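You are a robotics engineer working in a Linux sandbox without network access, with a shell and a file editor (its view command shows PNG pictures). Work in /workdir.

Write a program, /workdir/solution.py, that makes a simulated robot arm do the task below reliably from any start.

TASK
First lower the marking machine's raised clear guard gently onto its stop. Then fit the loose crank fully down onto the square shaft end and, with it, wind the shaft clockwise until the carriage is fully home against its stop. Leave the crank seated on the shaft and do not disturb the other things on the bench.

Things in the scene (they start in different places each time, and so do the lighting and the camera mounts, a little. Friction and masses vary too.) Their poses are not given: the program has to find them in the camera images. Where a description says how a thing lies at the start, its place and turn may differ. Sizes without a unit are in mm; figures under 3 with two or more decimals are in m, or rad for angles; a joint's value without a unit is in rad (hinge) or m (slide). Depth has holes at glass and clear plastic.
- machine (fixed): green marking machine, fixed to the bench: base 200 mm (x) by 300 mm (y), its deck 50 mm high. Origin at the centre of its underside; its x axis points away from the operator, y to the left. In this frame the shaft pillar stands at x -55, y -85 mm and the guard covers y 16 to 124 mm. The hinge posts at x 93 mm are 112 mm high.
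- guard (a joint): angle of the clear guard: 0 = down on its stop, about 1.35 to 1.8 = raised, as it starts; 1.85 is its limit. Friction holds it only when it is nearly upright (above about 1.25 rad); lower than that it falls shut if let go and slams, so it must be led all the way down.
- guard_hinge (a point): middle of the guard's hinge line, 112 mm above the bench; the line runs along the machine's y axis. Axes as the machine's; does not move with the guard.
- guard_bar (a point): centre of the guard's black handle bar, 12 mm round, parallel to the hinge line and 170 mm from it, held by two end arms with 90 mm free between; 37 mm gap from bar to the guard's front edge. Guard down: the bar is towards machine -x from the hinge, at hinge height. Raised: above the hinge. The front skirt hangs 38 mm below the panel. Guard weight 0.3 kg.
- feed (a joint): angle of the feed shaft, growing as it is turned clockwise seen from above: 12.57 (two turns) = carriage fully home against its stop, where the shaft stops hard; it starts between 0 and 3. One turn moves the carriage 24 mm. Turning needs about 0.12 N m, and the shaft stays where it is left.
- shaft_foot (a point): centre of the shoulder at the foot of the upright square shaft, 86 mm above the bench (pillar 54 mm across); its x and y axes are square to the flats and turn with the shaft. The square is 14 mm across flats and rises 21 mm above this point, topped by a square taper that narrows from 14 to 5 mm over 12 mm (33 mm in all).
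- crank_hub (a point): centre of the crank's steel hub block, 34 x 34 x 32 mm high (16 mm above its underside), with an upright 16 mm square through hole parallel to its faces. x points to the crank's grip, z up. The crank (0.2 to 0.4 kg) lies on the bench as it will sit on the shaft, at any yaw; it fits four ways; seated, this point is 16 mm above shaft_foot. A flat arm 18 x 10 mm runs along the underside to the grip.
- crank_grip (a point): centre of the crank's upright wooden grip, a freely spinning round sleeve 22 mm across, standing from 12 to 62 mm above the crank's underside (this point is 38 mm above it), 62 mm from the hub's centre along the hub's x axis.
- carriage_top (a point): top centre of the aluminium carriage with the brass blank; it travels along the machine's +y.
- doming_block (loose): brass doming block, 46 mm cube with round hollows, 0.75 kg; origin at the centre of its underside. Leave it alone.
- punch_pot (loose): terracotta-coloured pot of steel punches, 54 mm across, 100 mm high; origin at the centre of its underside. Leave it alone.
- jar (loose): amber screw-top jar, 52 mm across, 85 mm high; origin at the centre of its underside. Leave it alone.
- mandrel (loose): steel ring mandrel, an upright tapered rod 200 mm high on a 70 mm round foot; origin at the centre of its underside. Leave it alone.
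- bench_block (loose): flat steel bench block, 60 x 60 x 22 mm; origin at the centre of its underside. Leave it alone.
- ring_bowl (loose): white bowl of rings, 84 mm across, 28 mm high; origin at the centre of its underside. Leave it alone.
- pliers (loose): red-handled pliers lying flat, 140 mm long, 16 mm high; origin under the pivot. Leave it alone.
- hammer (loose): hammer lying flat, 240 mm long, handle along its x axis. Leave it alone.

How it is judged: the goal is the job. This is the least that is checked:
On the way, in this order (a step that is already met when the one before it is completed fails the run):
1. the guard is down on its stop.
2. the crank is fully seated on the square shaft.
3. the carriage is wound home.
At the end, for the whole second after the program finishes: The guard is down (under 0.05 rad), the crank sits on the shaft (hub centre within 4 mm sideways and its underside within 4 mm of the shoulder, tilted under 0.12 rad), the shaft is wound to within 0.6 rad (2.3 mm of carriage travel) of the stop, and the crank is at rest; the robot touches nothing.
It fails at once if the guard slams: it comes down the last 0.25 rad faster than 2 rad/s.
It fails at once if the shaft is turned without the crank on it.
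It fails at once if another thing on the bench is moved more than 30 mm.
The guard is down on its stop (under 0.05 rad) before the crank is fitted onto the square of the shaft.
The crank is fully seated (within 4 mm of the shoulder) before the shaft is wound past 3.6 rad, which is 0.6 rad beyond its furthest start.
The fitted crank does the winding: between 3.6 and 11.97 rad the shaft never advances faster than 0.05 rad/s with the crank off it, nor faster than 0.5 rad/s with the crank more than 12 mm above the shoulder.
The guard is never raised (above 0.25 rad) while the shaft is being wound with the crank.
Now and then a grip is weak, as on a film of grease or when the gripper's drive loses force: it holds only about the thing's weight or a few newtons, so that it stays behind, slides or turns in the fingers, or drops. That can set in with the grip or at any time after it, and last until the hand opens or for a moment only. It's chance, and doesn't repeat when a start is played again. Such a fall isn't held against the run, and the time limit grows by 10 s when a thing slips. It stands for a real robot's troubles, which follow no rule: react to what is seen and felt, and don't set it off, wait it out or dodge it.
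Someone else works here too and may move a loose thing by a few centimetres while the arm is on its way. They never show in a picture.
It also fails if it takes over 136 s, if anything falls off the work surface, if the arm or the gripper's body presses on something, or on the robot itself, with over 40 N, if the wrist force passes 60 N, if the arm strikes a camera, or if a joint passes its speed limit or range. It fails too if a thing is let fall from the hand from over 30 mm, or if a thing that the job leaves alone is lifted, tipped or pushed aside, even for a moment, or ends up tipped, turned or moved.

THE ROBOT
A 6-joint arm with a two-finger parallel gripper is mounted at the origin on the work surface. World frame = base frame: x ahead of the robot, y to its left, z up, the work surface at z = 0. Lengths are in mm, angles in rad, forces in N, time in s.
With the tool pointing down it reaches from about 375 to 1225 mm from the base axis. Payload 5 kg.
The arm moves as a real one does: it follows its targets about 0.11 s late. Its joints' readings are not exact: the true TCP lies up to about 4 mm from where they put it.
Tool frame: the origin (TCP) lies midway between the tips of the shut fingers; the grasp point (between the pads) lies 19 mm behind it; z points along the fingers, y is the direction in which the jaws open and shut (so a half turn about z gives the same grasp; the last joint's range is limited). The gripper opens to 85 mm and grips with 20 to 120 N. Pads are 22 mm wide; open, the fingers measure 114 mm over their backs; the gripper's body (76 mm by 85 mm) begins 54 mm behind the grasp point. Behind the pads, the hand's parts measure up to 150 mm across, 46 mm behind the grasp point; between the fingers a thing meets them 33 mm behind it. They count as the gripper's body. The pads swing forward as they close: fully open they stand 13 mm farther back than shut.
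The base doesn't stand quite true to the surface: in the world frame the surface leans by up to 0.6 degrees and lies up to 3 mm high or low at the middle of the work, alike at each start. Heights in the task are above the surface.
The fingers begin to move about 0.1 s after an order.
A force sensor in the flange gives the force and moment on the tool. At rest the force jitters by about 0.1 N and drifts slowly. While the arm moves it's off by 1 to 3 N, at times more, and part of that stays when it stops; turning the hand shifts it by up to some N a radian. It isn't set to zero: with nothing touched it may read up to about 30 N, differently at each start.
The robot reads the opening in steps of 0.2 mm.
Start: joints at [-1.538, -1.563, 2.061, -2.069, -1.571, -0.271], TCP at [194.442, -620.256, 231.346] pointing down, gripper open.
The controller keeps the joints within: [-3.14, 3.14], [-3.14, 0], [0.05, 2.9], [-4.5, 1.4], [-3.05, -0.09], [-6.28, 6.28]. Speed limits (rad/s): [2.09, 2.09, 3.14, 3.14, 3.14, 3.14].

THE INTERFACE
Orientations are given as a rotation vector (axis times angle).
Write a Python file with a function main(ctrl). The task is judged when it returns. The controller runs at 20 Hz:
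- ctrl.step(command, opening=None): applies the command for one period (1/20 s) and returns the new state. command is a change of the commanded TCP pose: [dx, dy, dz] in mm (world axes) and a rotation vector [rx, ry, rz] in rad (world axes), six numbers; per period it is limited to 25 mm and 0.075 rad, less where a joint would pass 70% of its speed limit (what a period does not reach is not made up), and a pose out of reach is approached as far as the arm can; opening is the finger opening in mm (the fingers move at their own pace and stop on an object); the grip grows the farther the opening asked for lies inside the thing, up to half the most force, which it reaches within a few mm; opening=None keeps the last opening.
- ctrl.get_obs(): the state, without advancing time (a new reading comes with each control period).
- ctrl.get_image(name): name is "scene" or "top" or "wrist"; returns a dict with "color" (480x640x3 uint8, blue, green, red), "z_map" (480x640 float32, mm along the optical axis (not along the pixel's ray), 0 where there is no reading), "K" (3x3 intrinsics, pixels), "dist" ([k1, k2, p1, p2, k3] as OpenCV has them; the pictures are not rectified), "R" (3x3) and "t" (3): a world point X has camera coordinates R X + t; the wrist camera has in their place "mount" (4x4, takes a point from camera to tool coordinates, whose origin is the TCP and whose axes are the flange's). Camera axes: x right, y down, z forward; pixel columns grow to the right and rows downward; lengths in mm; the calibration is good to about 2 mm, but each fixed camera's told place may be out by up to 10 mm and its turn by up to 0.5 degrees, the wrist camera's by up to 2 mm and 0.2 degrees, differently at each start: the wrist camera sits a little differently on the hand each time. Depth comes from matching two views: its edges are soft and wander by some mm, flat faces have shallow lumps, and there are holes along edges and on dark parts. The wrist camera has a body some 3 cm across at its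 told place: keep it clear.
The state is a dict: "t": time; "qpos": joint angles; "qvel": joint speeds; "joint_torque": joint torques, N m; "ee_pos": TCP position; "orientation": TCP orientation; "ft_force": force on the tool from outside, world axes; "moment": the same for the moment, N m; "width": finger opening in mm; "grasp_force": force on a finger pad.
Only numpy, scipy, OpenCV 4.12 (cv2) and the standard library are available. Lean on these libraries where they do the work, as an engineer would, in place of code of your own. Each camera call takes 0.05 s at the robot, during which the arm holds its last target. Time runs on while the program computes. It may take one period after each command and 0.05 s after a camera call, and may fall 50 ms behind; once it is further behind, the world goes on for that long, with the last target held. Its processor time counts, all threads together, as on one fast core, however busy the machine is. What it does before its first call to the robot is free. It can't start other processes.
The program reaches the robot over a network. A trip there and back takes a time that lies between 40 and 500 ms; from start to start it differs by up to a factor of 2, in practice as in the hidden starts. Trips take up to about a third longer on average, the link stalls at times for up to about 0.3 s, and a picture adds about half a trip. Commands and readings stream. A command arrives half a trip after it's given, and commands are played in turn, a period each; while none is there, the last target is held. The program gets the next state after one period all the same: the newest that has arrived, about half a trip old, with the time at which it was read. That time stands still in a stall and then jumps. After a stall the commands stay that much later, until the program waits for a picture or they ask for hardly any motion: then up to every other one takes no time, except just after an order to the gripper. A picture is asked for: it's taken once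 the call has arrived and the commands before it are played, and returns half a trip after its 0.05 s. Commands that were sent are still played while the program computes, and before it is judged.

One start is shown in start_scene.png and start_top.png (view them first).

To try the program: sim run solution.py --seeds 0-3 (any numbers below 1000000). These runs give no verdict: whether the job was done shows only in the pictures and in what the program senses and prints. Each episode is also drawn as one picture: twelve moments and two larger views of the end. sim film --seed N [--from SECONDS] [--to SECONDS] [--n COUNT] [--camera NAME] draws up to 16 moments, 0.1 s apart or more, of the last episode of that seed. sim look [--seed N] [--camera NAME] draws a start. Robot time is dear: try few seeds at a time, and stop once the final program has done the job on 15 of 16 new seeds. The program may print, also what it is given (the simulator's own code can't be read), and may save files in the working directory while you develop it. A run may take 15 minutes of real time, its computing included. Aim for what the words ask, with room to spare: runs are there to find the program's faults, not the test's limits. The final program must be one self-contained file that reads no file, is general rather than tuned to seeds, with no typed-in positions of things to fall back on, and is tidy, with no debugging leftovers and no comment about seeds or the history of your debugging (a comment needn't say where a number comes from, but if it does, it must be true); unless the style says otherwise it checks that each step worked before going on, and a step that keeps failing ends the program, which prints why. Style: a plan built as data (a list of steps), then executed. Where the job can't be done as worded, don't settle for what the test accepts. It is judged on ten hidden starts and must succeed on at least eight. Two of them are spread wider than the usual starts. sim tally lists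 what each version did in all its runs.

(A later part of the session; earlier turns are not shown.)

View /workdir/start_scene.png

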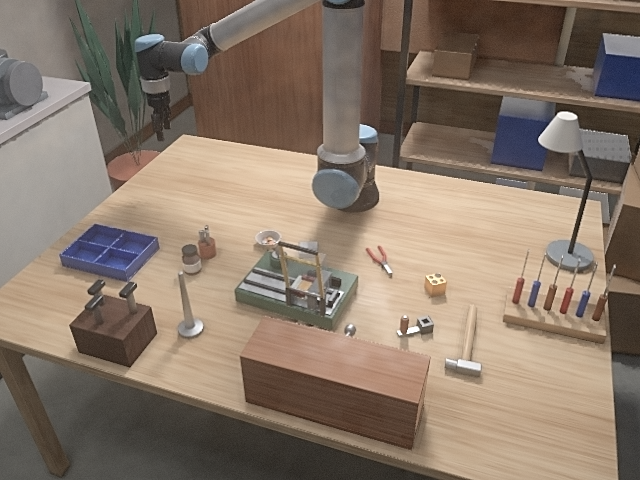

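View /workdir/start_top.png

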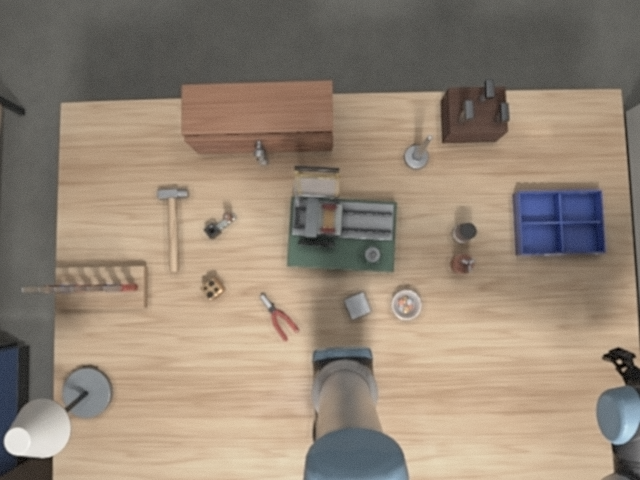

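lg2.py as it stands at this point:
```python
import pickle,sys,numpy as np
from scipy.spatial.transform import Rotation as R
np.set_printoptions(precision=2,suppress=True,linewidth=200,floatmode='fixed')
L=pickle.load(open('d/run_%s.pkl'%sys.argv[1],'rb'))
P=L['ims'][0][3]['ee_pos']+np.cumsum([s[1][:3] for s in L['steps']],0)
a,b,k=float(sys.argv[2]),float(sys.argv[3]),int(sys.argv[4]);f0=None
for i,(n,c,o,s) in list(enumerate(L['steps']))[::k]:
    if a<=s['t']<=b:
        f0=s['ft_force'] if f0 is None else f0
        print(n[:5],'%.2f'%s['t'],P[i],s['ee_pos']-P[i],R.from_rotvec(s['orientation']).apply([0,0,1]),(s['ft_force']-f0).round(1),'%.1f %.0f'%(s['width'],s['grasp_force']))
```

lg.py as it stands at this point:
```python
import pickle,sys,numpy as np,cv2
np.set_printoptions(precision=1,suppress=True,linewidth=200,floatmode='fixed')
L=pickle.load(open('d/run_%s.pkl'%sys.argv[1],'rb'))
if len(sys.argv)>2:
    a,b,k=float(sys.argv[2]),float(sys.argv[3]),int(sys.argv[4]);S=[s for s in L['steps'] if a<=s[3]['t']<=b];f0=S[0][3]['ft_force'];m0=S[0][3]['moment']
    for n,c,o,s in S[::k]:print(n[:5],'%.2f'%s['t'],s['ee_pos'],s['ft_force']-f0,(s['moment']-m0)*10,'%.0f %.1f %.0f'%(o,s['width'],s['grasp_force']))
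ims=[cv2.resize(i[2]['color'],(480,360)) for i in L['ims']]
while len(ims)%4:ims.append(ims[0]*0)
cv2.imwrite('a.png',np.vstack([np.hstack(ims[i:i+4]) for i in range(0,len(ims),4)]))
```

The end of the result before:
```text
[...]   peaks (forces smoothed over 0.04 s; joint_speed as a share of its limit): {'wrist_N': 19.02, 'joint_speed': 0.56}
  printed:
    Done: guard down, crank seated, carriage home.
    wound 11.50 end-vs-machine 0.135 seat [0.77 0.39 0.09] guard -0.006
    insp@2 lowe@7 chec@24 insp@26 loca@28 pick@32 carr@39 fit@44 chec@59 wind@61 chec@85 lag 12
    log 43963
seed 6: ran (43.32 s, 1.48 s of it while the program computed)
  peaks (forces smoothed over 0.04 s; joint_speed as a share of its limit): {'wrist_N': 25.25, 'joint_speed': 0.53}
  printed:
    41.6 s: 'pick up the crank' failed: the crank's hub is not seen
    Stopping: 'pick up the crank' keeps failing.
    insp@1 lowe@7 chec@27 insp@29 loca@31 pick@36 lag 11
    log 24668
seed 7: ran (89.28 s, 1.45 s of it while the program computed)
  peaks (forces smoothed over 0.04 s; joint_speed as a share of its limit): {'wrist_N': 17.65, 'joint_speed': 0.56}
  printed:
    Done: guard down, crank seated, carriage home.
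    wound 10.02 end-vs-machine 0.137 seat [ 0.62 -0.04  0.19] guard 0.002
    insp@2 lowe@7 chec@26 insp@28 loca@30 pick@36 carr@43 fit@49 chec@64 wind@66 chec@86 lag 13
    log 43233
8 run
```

```bash
cd /workdir; python3 lg2.py 45292 9.5 27 12;  python3 lg2.py 45292 48 61 7; python3 lg.py 45292; cp a.png b.png; python3 lg.py 24668 36 43 10
```

View /workdir/a.png

View /workdir/b.png

```text
lower 9.95 [614.00  46.18 268.16] [ 0.00 -0.00  0.00] [-0.00  0.00 -1.00] [0.00 0.00 0.00] 11.5 7
lower 10.54 [607.24  45.88 266.71] [6.87 0.30 1.65] [ 0.00 -0.00 -1.00] [ 5.50  1.50 -0.00] 9.8 62
lower 11.11 [576.68  44.41 256.02] [29.83  1.33 10.70] [ 0.02  0.00 -1.00] [ 7.70  0.30 -1.80] 9.8 62
lower 11.76 [547.11  42.95 238.13] [27.38  1.23 17.26] [ 0.10  0.00 -1.00] [9.60 1.20 0.80] 9.8 61
lower 12.35 [522.23  41.71 214.95] [23.54  1.02 22.56] [ 0.17  0.01 -0.99] [-0.40  1.70 11.30] 9.8 63
lower 12.92 [504.55  40.78 190.33] [18.15  0.81 25.37] [ 0.24  0.01 -0.97] [10.10 -0.10 -1.30] 9.8 62
lower 13.57 [490.74  39.95 161.04] [12.82  0.58 27.33] [ 0.31  0.01 -0.95] [-3.50  0.10  5.00] 9.8 64
lower 14.16 [483.88  39.44 131.09] [ 7.10  0.38 29.82] [ 0.37  0.02 -0.93] [6.10 1.20 0.00] 9.8 63
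lower 14.72 [481.94  39.21 114.83] [ 2.20  0.16 17.48] [ 0.42  0.02 -0.91] [-1.10 -0.10  2.10] 9.8 65
lower 15.32 [481.94  39.22 110.16] [ 0.37 -0.08  5.55] [ 0.46  0.02 -0.89] [6.00 1.50 0.40] 9.8 64
lower 15.93 [481.90  39.17 108.85] [ 0.28 -0.05  2.09] [ 0.47  0.02 -0.88] [ 3.40 -0.10  0.80] 9.8 65
lower 16.55 [481.81  39.17 108.26] [ 0.32 -0.07  1.00] [ 0.47  0.02 -0.88] [3.30 0.60 0.70] 9.8 65
lower 17.18 [481.80  39.18 107.67] [ 0.31 -0.08  1.00] [ 0.47  0.02 -0.88] [3.90 1.30 0.70] 9.8 65
lower 17.77 [481.80  39.16 107.08] [ 0.30 -0.07  1.04] [ 0.47  0.02 -0.88] [4.40 1.60 1.00] 9.8 65
lower 18.34 [481.81  39.17 106.48] [ 0.28 -0.08  1.05] [ 0.47  0.02 -0.88] [4.50 1.20 1.20] 9.8 65
lower 18.93 [481.81  39.16 105.89] [ 0.28 -0.08  1.06] [ 0.48  0.02 -0.88] [4.10 1.10 1.10] 9.8 65
lower 19.52 [481.82  39.15 105.30] [ 0.29 -0.07  1.06] [ 0.48  0.02 -0.88] [5.20 0.90 0.30] 9.8 65
lower 20.14 [481.84  39.15 104.71] [ 0.27 -0.07  1.03] [ 0.48  0.02 -0.88] [4.90 1.30 0.30] 9.8 65
lower 20.73 [481.85  39.15 104.12] [ 0.27 -0.07  1.03] [ 0.48  0.02 -0.88] [4.10 1.00 0.50] 9.8 65
lower 21.30 [481.85  39.14 103.52] [ 0.27 -0.07  1.07] [ 0.48  0.02 -0.88] [4.20 1.00 0.70] 9.8 65
lower 21.97 [481.85  39.14 102.92] [ 0.26 -0.07  0.80] [ 0.48  0.02 -0.88] [4.20 1.10 0.90] 9.8 65
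lower 22.47 [481.85  39.14 102.32] [ 0.26 -0.07  0.94] [ 0.48  0.02 -0.88] [3.80 1.20 1.10] 9.8 65
lower 23.16 [481.86  39.13 101.72] [ 0.25 -0.06  0.80] [ 0.48  0.02 -0.88] [4.00 1.20 1.00] 9.8 65
lower 23.77 [481.87  39.13 101.12] [ 0.26 -0.06  0.81] [ 0.48  0.02 -0.88] [4.90 1.30 0.10] 9.8 65
lower 24.38 [481.88  39.13 100.52] [ 0.25 -0.06  0.83] [ 0.48  0.02 -0.88] [4.70 1.60 0.40] 9.8 65
lower 24.94 [481.89  39.13  99.92] [ 0.25 -0.06  0.84] [ 0.48  0.02 -0.88] [4.40 1.50 0.30] 9.8 65
lower 25.56 [481.88  39.13 100.52] [ 0.34 -0.08 -0.15] [ 0.48  0.02 -0.88] [-4.60  2.50 11.80] 9.8 67
lower 26.18 [481.88  39.13 100.52] [ 0.00 -0.00  0.01] [ 0.48  0.02 -0.88] [ 6.40  1.30 -3.70] 15.8 0
lower 26.77 [472.57  38.70 117.58] [  9.31   0.43 -17.06] [ 0.48  0.02 -0.88] [ 6.30  1.20 -3.70] 24.0 0
fit t 48.08 [ 504.84 -119.57  129.34] [-0.25  0.35  7.92] [-0.00  0.00 -1.00] [0.00 0.00 0.00] 32.9 61
fit t 48.37 [ 504.84 -119.57  129.34] [-0.20  0.30  7.58] [-0.00  0.00 -1.00] [0.10 0.40 0.60] 32.9 61
fit t 48.73 [ 504.84 -119.57  129.34] [-0.20  0.13 -0.20] [-0.00  0.00 -1.00] [-0.80 -0.20 -0.20] 32.6 68
fit t 49.11 [ 504.84 -119.57  129.34] [-0.19  0.13 -0.21] [-0.00  0.00 -1.00] [-0.40  0.30  0.10] 32.6 68
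fit t 49.52 [ 504.84 -119.57  128.68] [-0.19  0.12  0.46] [-0.00  0.00 -1.00] [-0.30  0.10  0.10] 32.6 68
fit t 49.87 [ 504.84 -119.57  127.51] [-0.18  0.12  1.47] [-0.00  0.00 -1.00] [-0.40 -0.10  0.10] 32.6 68
fit t 50.22 [ 504.84 -119.57  126.34] [-0.19  0.12  1.50] [-0.00  0.00 -1.00] [-0.30 -0.10 -0.20] 32.6 68
fit t 50.58 [ 504.84 -119.57  125.18] [-0.19  0.12  1.47] [-0.00  0.00 -1.00] [0.00 0.00 0.10] 32.6 68
fit t 50.92 [ 504.84 -119.57  124.01] [-0.19  0.12  1.69] [-0.00  0.00 -1.00] [-0.30  0.30 -0.30] 32.6 68
fit t 51.27 [ 504.84 -119.57  122.84] [-0.19  0.12  1.69] [-0.00  0.00 -1.00] [-0.10 -0.20 -0.40] 32.6 68
fit t 51.61 [ 504.84 -119.57  121.68] [-0.19  0.12  1.75] [-0.00  0.00 -1.00] [-0.20  0.20 -0.70] 32.6 68
fit t 51.95 [ 504.84 -119.57  120.51] [-0.17  0.10  1.80] [-0.00  0.00 -1.00] [-0.10 -0.40 -0.10] 32.6 68
fit t 52.30 [ 504.84 -119.57  119.34] [-0.05 -0.04  1.94] [-0.00 -0.00 -1.00] [ 0.50 -1.30  0.90] 32.6 68
fit t 52.67 [ 504.86 -119.65  118.18] [ 0.08 -0.15  2.03] [ 0.00 -0.00 -1.00] [ 0.30 -3.40  2.30] 32.6 68
fit t 53.02 [ 504.93 -119.86  117.01] [ 0.19 -0.14  2.21] [ 0.00 -0.00 -1.00] [ 0.80 -4.90  3.40] 32.6 68
fit t 53.37 [ 504.99 -120.03  115.84] [ 0.14 -0.15  2.20] [ 0.00 -0.00 -1.00] [ 1.50 -5.80  1.20] 32.6 68
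fit t 53.66 [ 505.07 -120.27  114.68] [ 0.07 -0.02  2.34] [ 0.00 -0.00 -1.00] [ 1.30 -5.40  0.90] 32.6 68
fit t 54.06 [ 505.10 -120.37  113.51] [ 0.03 -0.03  2.08] [ 0.00 -0.00 -1.00] [ 0.80 -4.20  1.10] 32.6 68
fit t 54.36 [ 505.15 -120.48  112.34] [-0.04  0.01  2.17] [ 0.00 -0.00 -1.00] [ 1.00 -3.50  1.10] 32.6 68
fit t 54.76 [ 505.16 -120.51  111.18] [-0.06 -0.02  1.95] [-0.00 -0.00 -1.00] [ 0.60 -2.20  0.80] 32.6 68
fit t 55.09 [ 505.18 -120.57  110.01] [-0.07 -0.00  1.97] [-0.00 -0.00 -1.00] [ 0.20 -1.90  0.30] 32.6 68
fit t 55.44 [ 505.20 -120.59  108.84] [-0.08  0.01  1.96] [-0.00 -0.00 -1.00] [ 0.00 -1.70  0.50] 32.6 68
fit t 55.83 [ 505.19 -120.60  107.68] [-0.07 -0.00  1.83] [-0.00 -0.00 -1.00] [ 0.00 -1.60  0.50] 32.6 68
fit t 56.15 [ 505.21 -120.62  106.51] [-0.09  0.00  1.91] [-0.00 -0.00 -1.00] [ 0.20 -1.90  0.30] 32.6 68
fit t 56.48 [ 505.23 -120.66  105.34] [-0.11  0.04  1.96] [-0.00 -0.00 -1.00] [ 0.60 -2.10 -0.00] 32.6 68
fit t 56.85 [ 505.24 -120.67  104.18] [-0.12  0.03  1.90] [-0.00 -0.00 -1.00] [ 0.50 -1.60  0.20] 32.6 68
fit t 57.22 [ 505.25 -120.69  103.01] [-0.12  0.04  1.82] [-0.00  0.00 -1.00] [ 0.50 -1.30  0.50] 32.6 68
fit t 57.57 [ 505.25 -120.68  101.84] [-0.11  0.01  1.83] [-0.00  0.00 -1.00] [ 0.70 -1.20  0.40] 32.6 68
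fit t 57.86 [ 505.27 -120.71  100.68] [-0.13  0.04  2.02] [-0.00  0.00 -1.00] [ 0.60 -1.30  0.30] 32.6 68
fit t 58.24 [ 505.26 -120.69   99.51] [-0.11  0.02  1.90] [-0.00  0.00 -1.00] [ 0.10 -1.10  0.50] 32.6 68
fit t 58.55 [ 505.27 -120.71   98.34] [-0.11  0.02  2.04] [-0.00  0.00 -1.00] [ 0.30 -1.00  0.40] 32.6 68
fit t 58.96 [ 505.26 -120.70   97.18] [-0.11  0.01  1.85] [-0.00  0.00 -1.00] [-0.20 -0.80  0.20] 32.6 68
pick  36.01 [475.4 370.9 235.0] [0.0 0.0 0.0] [0.0 0.0 0.0] 54 85.0 0
pick  36.40 [475.4 370.9 234.9] [ 0.1 -0.1  0.2] [0.1 0.0 0.0] 54 85.0 0
pick  37.02 [478.0 371.4 154.9] [0.7 0.1 1.7] [ 0.0 -0.1  0.0] 54 53.9 0
pick  38.35 [479.1 371.3  87.5] [-0.6 -0.3  1.0] [-0.2 -0.0 -0.5] 54 53.9 0
pick  38.88 [480.1 374.3  50.8] [ 0.2 -0.0 -0.4] [ 0.1 -0.0 -0.4] 54 53.9 0
pick  39.39 [480.4 374.7  34.9] [-0.4  0.6  0.7] [ 0.0 -0.1 -0.2] 54 53.9 0
pick  39.88 [480.3 374.6  10.0] [-0.3  0.1  0.2] [-0.1 -0.1 -0.2] 22 53.9 0
pick  40.38 [480.6 374.8   7.2] [-0.1  0.6  3.6] [ 0.6 -0.6 -0.5] 22 32.9 63
pick  40.89 [480.4 374.7   7.1] [ 0.7  0.9 -0.3] [ 0.9 -2.1 -0.4] 22 33.7 13
```

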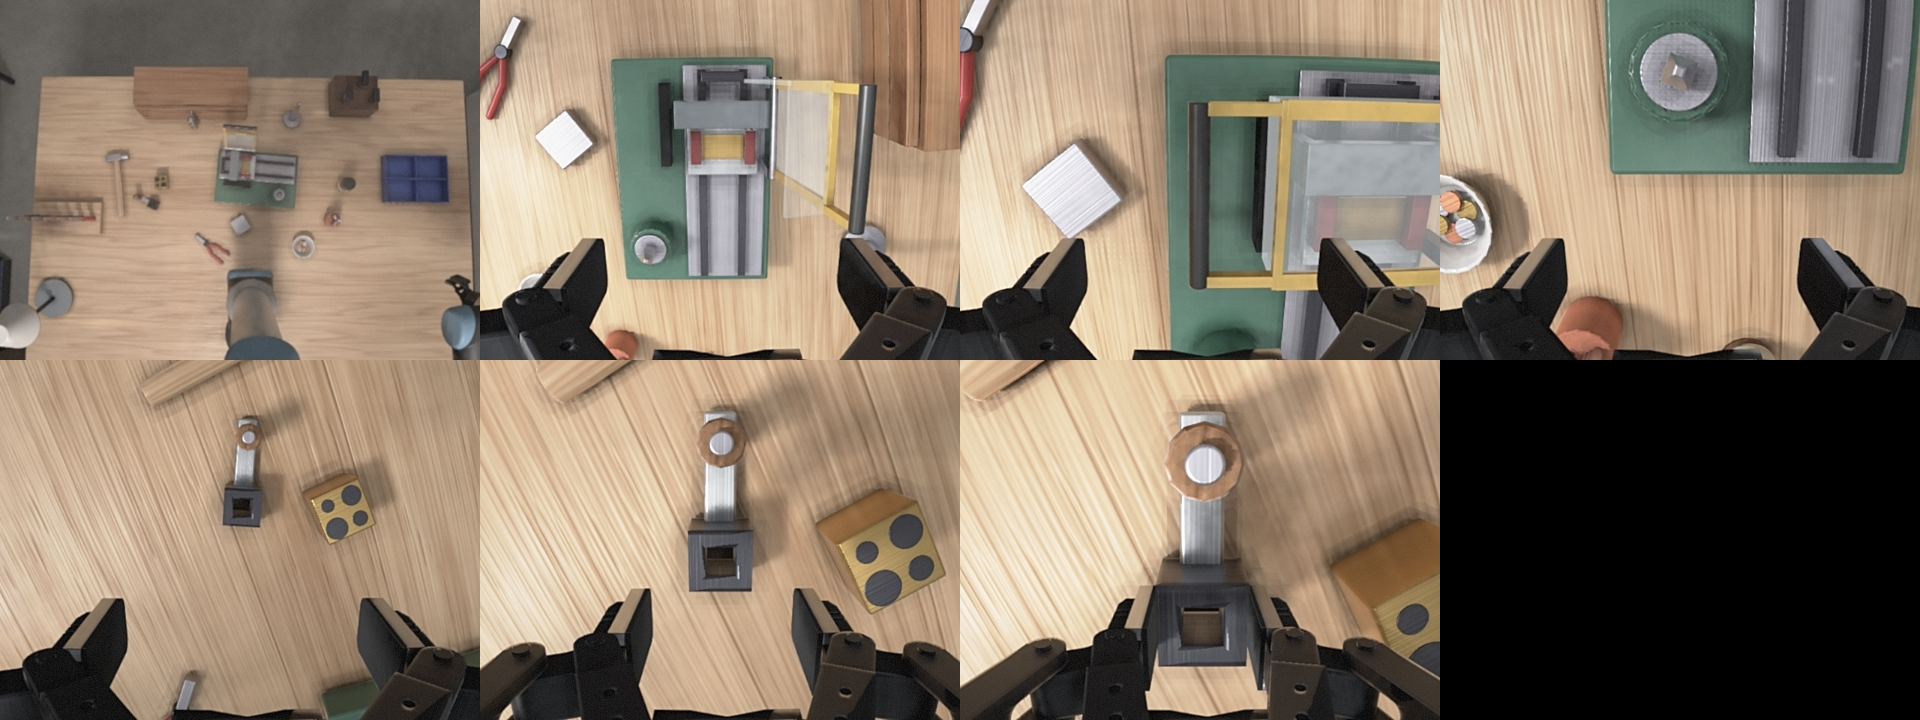

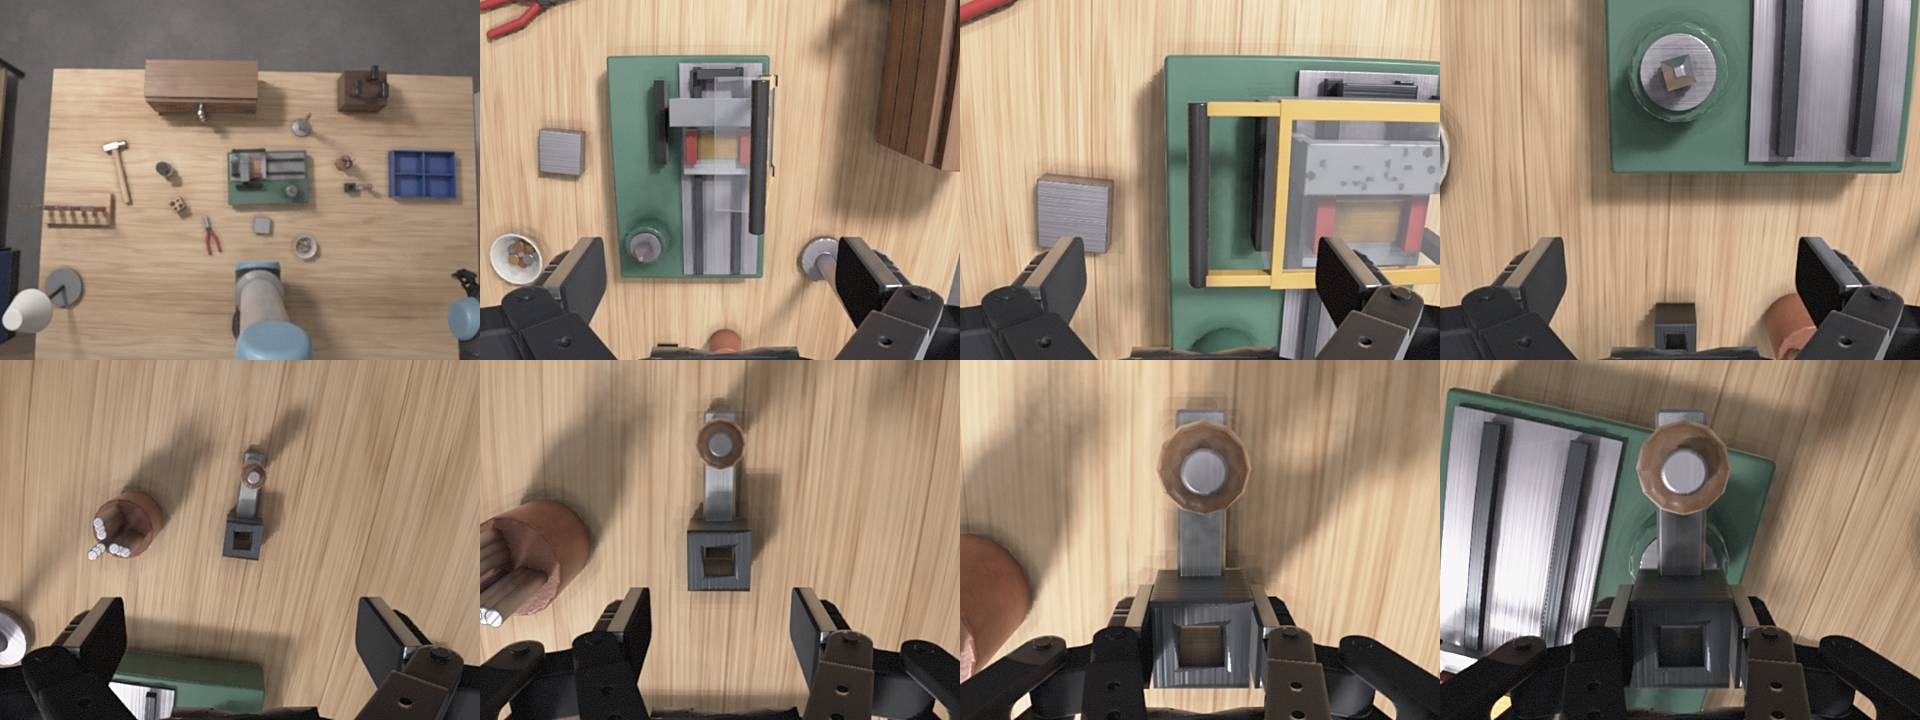

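```bash
cd /workdir; python3 lg2.py 45292 40.5 49 5;  python3 lg2.py 45292 58.6 62 1; python3 lg2.py 24668 40.2 43 1;  python3 lg2.py 39023 43 47 5
```

```text
pick  40.69 [ 512.34 -328.89    8.96] [-0.06  0.05  0.16] [-0.00  0.00 -1.00] [0.00 0.00 0.00] 53.9 0
pick  40.92 [ 512.34 -328.89    8.96] [ 0.18 -0.20  0.22] [ 0.00 -0.00 -1.00] [0.40 0.20 3.70] 32.9 61
pick  41.18 [ 512.34 -328.89   18.78] [ 0.18 -0.21 -9.59] [ 0.00 -0.00 -1.00] [0.20 0.50 3.80] 32.9 61
pick  41.42 [ 512.34 -328.89   23.96] [  0.18  -0.20 -14.78] [ 0.00 -0.00 -1.00] [0.40 0.20 3.60] 32.9 61
pick  42.31 [ 512.34 -328.89   23.96] [-0.15  0.17 -0.18] [-0.00  0.00 -1.00] [ 0.50 -0.50 -3.10] 32.9 61
pick  42.52 [ 512.34 -328.89   23.96] [-0.15  0.17 -0.18] [-0.00  0.00 -1.00] [ 0.50 -0.50 -3.10] 32.9 61
pick  42.82 [ 512.34 -328.89   23.96] [-0.15  0.17 -0.18] [-0.00  0.00 -1.00] [ 0.70 -0.40 -3.20] 32.9 61
pick  43.07 [ 512.34 -328.89   23.96] [-0.15  0.17 -0.18] [-0.00  0.00 -1.00] [ 0.50 -0.60 -3.20] 32.9 61
pick  43.32 [ 512.34 -328.89   23.96] [-0.14  0.17 -0.18] [-0.00  0.00 -1.00] [ 0.60 -0.40 -3.30] 32.9 61
carry 43.58 [ 512.34 -328.89   29.84] [-0.15  0.17 -6.06] [-0.00  0.00 -1.00] [ 0.50 -0.40 -3.10] 32.9 61
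carry 43.81 [ 512.34 -328.89   84.87] [ -0.15   0.17 -61.09] [-0.00  0.00 -1.00] [ 0.60 -0.40 -2.80] 32.9 61
carry 44.08 [ 512.34 -328.89  147.01] [  -0.42    0.43 -116.16] [-0.00  0.00 -1.00] [ 0.30 -0.30 -5.30] 32.9 61
carry 44.26 [ 512.18 -324.64  160.00] [ -0.09  -4.01 -93.99] [-0.00  0.00 -1.00] [ 0.70 -0.60 -4.20] 32.9 61
carry 44.57 [ 510.60 -280.76  160.00] [  2.17 -48.54 -18.34] [ 0.00 -0.00 -1.00] [ 0.10  0.30 -0.10] 32.9 61
carry 44.76 [ 508.02 -209.21  160.00] [   4.43 -119.55   -2.34] [ 0.00 -0.00 -1.00] [ 1.00 -0.60 -2.10] 32.9 61
carry 45.02 [ 505.69 -144.93  160.00] [   5.81 -162.31   -0.22] [-0.00  0.00 -1.00] [ 0.20 -1.10 -3.00] 32.9 61
carry 45.29 [ 504.77 -119.34  160.00] [   4.46 -120.19   -0.17] [-0.00  0.00 -1.00] [ 0.90 -1.20 -2.20] 32.9 61
carry 45.54 [ 504.77 -119.34  141.71] [  1.84 -49.49  18.09] [-0.00  0.00 -1.00] [ 1.30 -1.20 -2.70] 32.9 61
carry 45.83 [ 504.77 -119.34  137.47] [-0.06 -3.38 22.29] [-0.00  0.00 -1.00] [ 0.70  1.20 -2.70] 32.9 61
carry 46.70 [ 504.77 -119.34  137.47] [-0.19  0.12 -0.22] [-0.00  0.00 -1.00] [ 0.70  0.30 -2.40] 32.9 61
carry 46.98 [ 504.77 -119.34  137.47] [-0.19  0.12 -0.22] [-0.00  0.00 -1.00] [ 0.70  0.00 -2.90] 32.9 61
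carry 47.17 [ 504.77 -119.34  137.47] [-0.19  0.12 -0.22] [-0.00  0.00 -1.00] [ 0.80  0.20 -2.90] 32.9 61
carry 47.47 [ 504.77 -119.34  137.47] [-0.19  0.12 -0.22] [-0.00  0.00 -1.00] [ 0.90  0.20 -2.90] 32.9 61
carry 47.68 [ 504.77 -119.34  137.47] [-0.19  0.12 -0.22] [-0.00  0.00 -1.00] [ 0.80  0.00 -2.70] 32.9 61
fit t 47.97 [ 504.80 -119.46  133.41] [-0.22  0.24  3.85] [-0.00  0.00 -1.00] [ 0.80  0.00 -2.80] 32.9 61
fit t 48.17 [ 504.84 -119.57  129.34] [-0.25  0.35  7.92] [-0.00  0.00 -1.00] [ 0.70  0.10 -2.70] 32.9 61
fit t 48.37 [ 504.84 -119.57  129.34] [-0.20  0.30  7.58] [-0.00  0.00 -1.00] [ 0.70  0.50 -2.10] 32.9 61
fit t 48.73 [ 504.84 -119.57  129.34] [-0.19  0.12 -0.18] [-0.00  0.00 -1.00] [ 0.20  2.10 -6.20] 32.6 65
fit t 48.96 [ 504.84 -119.57  129.34] [-0.19  0.13 -0.21] [-0.00  0.00 -1.00] [ 0.30  0.10 -2.50] 32.6 68
fit t 58.67 [ 505.27 -120.71   98.18] [-0.12  0.03  1.82] [-0.00  0.00 -1.00] [0.00 0.00 0.00] 32.6 68
fit t 58.72 [ 505.26 -120.70   98.01] [-0.11  0.02  1.82] [-0.00  0.00 -1.00] [-0.20 -0.10  0.10] 32.6 68
fit t 58.77 [ 505.26 -120.70   97.84] [-0.12  0.02  1.82] [-0.00  0.00 -1.00] [-0.20  0.20  0.00] 32.6 68
fit t 58.82 [ 505.26 -120.70   97.68] [-0.11  0.02  1.82] [-0.00  0.00 -1.00] [-0.10  0.70 -0.30] 32.6 68
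fit t 58.86 [ 505.26 -120.70   97.51] [-0.11  0.02  1.85] [-0.00  0.00 -1.00] [ 0.00  0.70 -0.30] 32.6 68
fit t 58.91 [ 505.26 -120.70   97.34] [-0.11  0.02  1.85] [-0.00  0.00 -1.00] [-0.10  0.20 -0.00] 32.6 68
fit t 58.96 [ 505.26 -120.70   97.18] [-0.11  0.01  1.85] [-0.00  0.00 -1.00] [-0.20  0.40  0.20] 32.6 68
fit t 58.98 [ 505.26 -120.70   97.01] [-0.11  0.02  1.96] [-0.00  0.00 -1.00] [-0.30  0.60  0.30] 32.6 68
fit t 59.02 [ 505.26 -120.70   96.84] [-0.08 -0.00  2.00] [-0.00  0.00 -1.00] [-0.60  1.20  3.50] 32.6 68
fit t 59.08 [ 505.26 -120.70   96.78] [ 0.02 -0.05  2.00] [ 0.00 -0.00 -1.00] [-1.10  1.70  6.50] 32.6 68
fit t 59.16 [ 505.26 -120.71   97.73] [ 0.18 -0.14  0.96] [ 0.00 -0.00 -1.00] [-1.50  2.20  9.40] 32.6 69
fit t 59.21 [ 505.26 -120.71   98.68] [ 0.29 -0.20 -0.04] [ 0.00 -0.00 -1.00] [-1.60  2.10 11.40] 32.6 69
pick  40.22 [480.32 374.66   7.01] [0.16 0.07 0.18] [ 0.00  0.00 -1.00] [0.00 0.00 0.00] 32.9 62
pick  40.28 [480.32 374.66   7.01] [0.24 0.11 0.21] [ 0.00  0.00 -1.00] [-3.20 -0.00  1.50] 32.9 63
pick  40.33 [480.32 374.66   7.01] [0.24 0.11 0.21] [ 0.00  0.00 -1.00] [-3.20 -0.20  1.70] 32.9 63
pick  40.38 [480.32 374.66   7.01] [0.24 0.11 0.21] [ 0.00  0.00 -1.00] [-2.90  0.10  1.40] 32.9 63
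pick  40.40 [480.32 374.66   7.01] [0.25 0.11 0.21] [ 0.00  0.00 -1.00] [-3.10  0.10  1.60] 32.9 63
pick  40.45 [480.32 374.66   8.44] [ 0.13  0.06 -1.32] [ 0.00  0.00 -1.00] [-2.90 -0.10 -3.20] 33.7 21
pick  40.50 [480.32 374.66  12.19] [ 0.08  0.04 -5.12] [ 0.00  0.00 -1.00] [-2.70 -0.00 -1.60] 33.7 14
pick  40.52 [480.32 374.66  16.83] [ 0.09  0.04 -9.76] [ 0.00  0.00 -1.00] [-2.60  0.20 -1.40] 33.7 14
pick  40.53 [480.32 374.66  20.58] [  0.09   0.04 -13.50] [ 0.00  0.00 -1.00] [-2.80 -0.10 -1.30] 33.7 13
pick  40.58 [480.32 374.66  22.01] [  0.09   0.04 -14.94] [ 0.00  0.00 -1.00] [-2.70  0.00 -1.20] 33.7 13
pick  40.63 [480.32 374.66  22.01] [  0.09   0.03 -14.94] [ 0.00  0.00 -1.00] [-2.90  0.10 -1.20] 33.7 13
pick  40.75 [480.32 374.66  22.01] [  0.09   0.04 -14.94] [ 0.00  0.00 -1.00] [-2.80  0.20 -1.30] 33.7 13
pick  40.75 [480.32 374.66  22.01] [  0.09   0.04 -14.94] [ 0.00  0.00 -1.00] [-2.80  0.20 -1.30] 33.7 13
pick  40.89 [480.32 374.66  22.01] [  0.09   0.04 -14.92] [ 0.00  0.00 -1.00] [-2.20  0.50 -2.50] 33.7 13
pick  40.94 [480.32 374.66  22.01] [ -0.06  -0.04 -14.58] [-0.00 -0.00 -1.00] [-2.50 -0.70 -3.80] 33.7 13
pick  40.98 [480.32 374.66  22.01] [ -0.17  -0.11 -13.42] [-0.00 -0.00 -1.00] [-2.00 -0.90 -3.70] 33.7 12
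pick  41.61 [480.32 374.66  22.01] [-0.03 -0.01 -0.04] [-0.00 -0.00 -1.00] [-2.40 -0.40 -3.20] 33.5 13
carry 43.69 [503.08 -94.45 137.38] [-0.19  0.11 -0.21] [-0.00  0.00 -1.00] [0.00 0.00 0.00] 32.6 67
carry 43.88 [503.08 -94.45 137.38] [-0.19  0.11 -0.21] [-0.00  0.00 -1.00] [ 0.00 -0.20 -0.00] 32.6 67
carry 44.14 [503.08 -94.45 137.38] [-0.19  0.11 -0.21] [-0.00  0.00 -1.00] [-0.10  0.00  0.00] 32.6 67
carry 44.43 [503.08 -94.45 137.38] [-0.19  0.11 -0.21] [-0.00  0.00 -1.00] [ 0.10 -0.10  0.00] 32.6 67
carry 44.67 [503.08 -94.45 137.38] [-0.19  0.11 -0.21] [-0.00  0.00 -1.00] [-0.00 -0.10  0.00] 32.6 67
fit t 44.92 [503.05 -94.22 133.73] [-0.16 -0.12  3.44] [-0.00  0.00 -1.00] [-0.00 -0.10 -0.00] 32.6 67
fit t 45.10 [503.04 -94.14 132.52] [-0.15 -0.19  4.65] [-0.00  0.00 -1.00] [-0.00  0.00 -0.20] 32.6 67
fit t 45.45 [503.04 -94.14 132.52] [-0.17  0.03  1.03] [-0.00  0.00 -1.00] [-0.10 -1.00 -1.10] 32.6 67
fit t 45.67 [503.04 -94.14 132.52] [-0.21  0.12 -0.21] [-0.00  0.00 -1.00] [-0.30 -0.60 -0.20] 32.6 67
fit t 45.92 [503.04 -94.14 132.52] [-0.19  0.11 -0.21] [-0.00  0.00 -1.00] [-0.10 -0.50 -0.20] 32.6 67
fit t 46.21 [503.04 -94.14 132.52] [-0.19  0.11 -0.21] [-0.00  0.00 -1.00] [ 0.00 -0.60  0.00] 32.6 67
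fit t 46.43 [503.04 -94.14 131.79] [-0.19  0.11  0.52] [-0.00  0.00 -1.00] [-0.00 -0.60 -0.10] 32.6 67
fit t 46.71 [503.04 -94.14 130.88] [-0.18  0.11  1.39] [-0.00  0.00 -1.00] [-0.10 -0.60  0.30] 32.6 67
fit t 46.96 [503.04 -94.14 129.97] [-0.19  0.11  1.63] [-0.00  0.00 -1.00] [ 0.00 -0.60  0.00] 32.6 67
```

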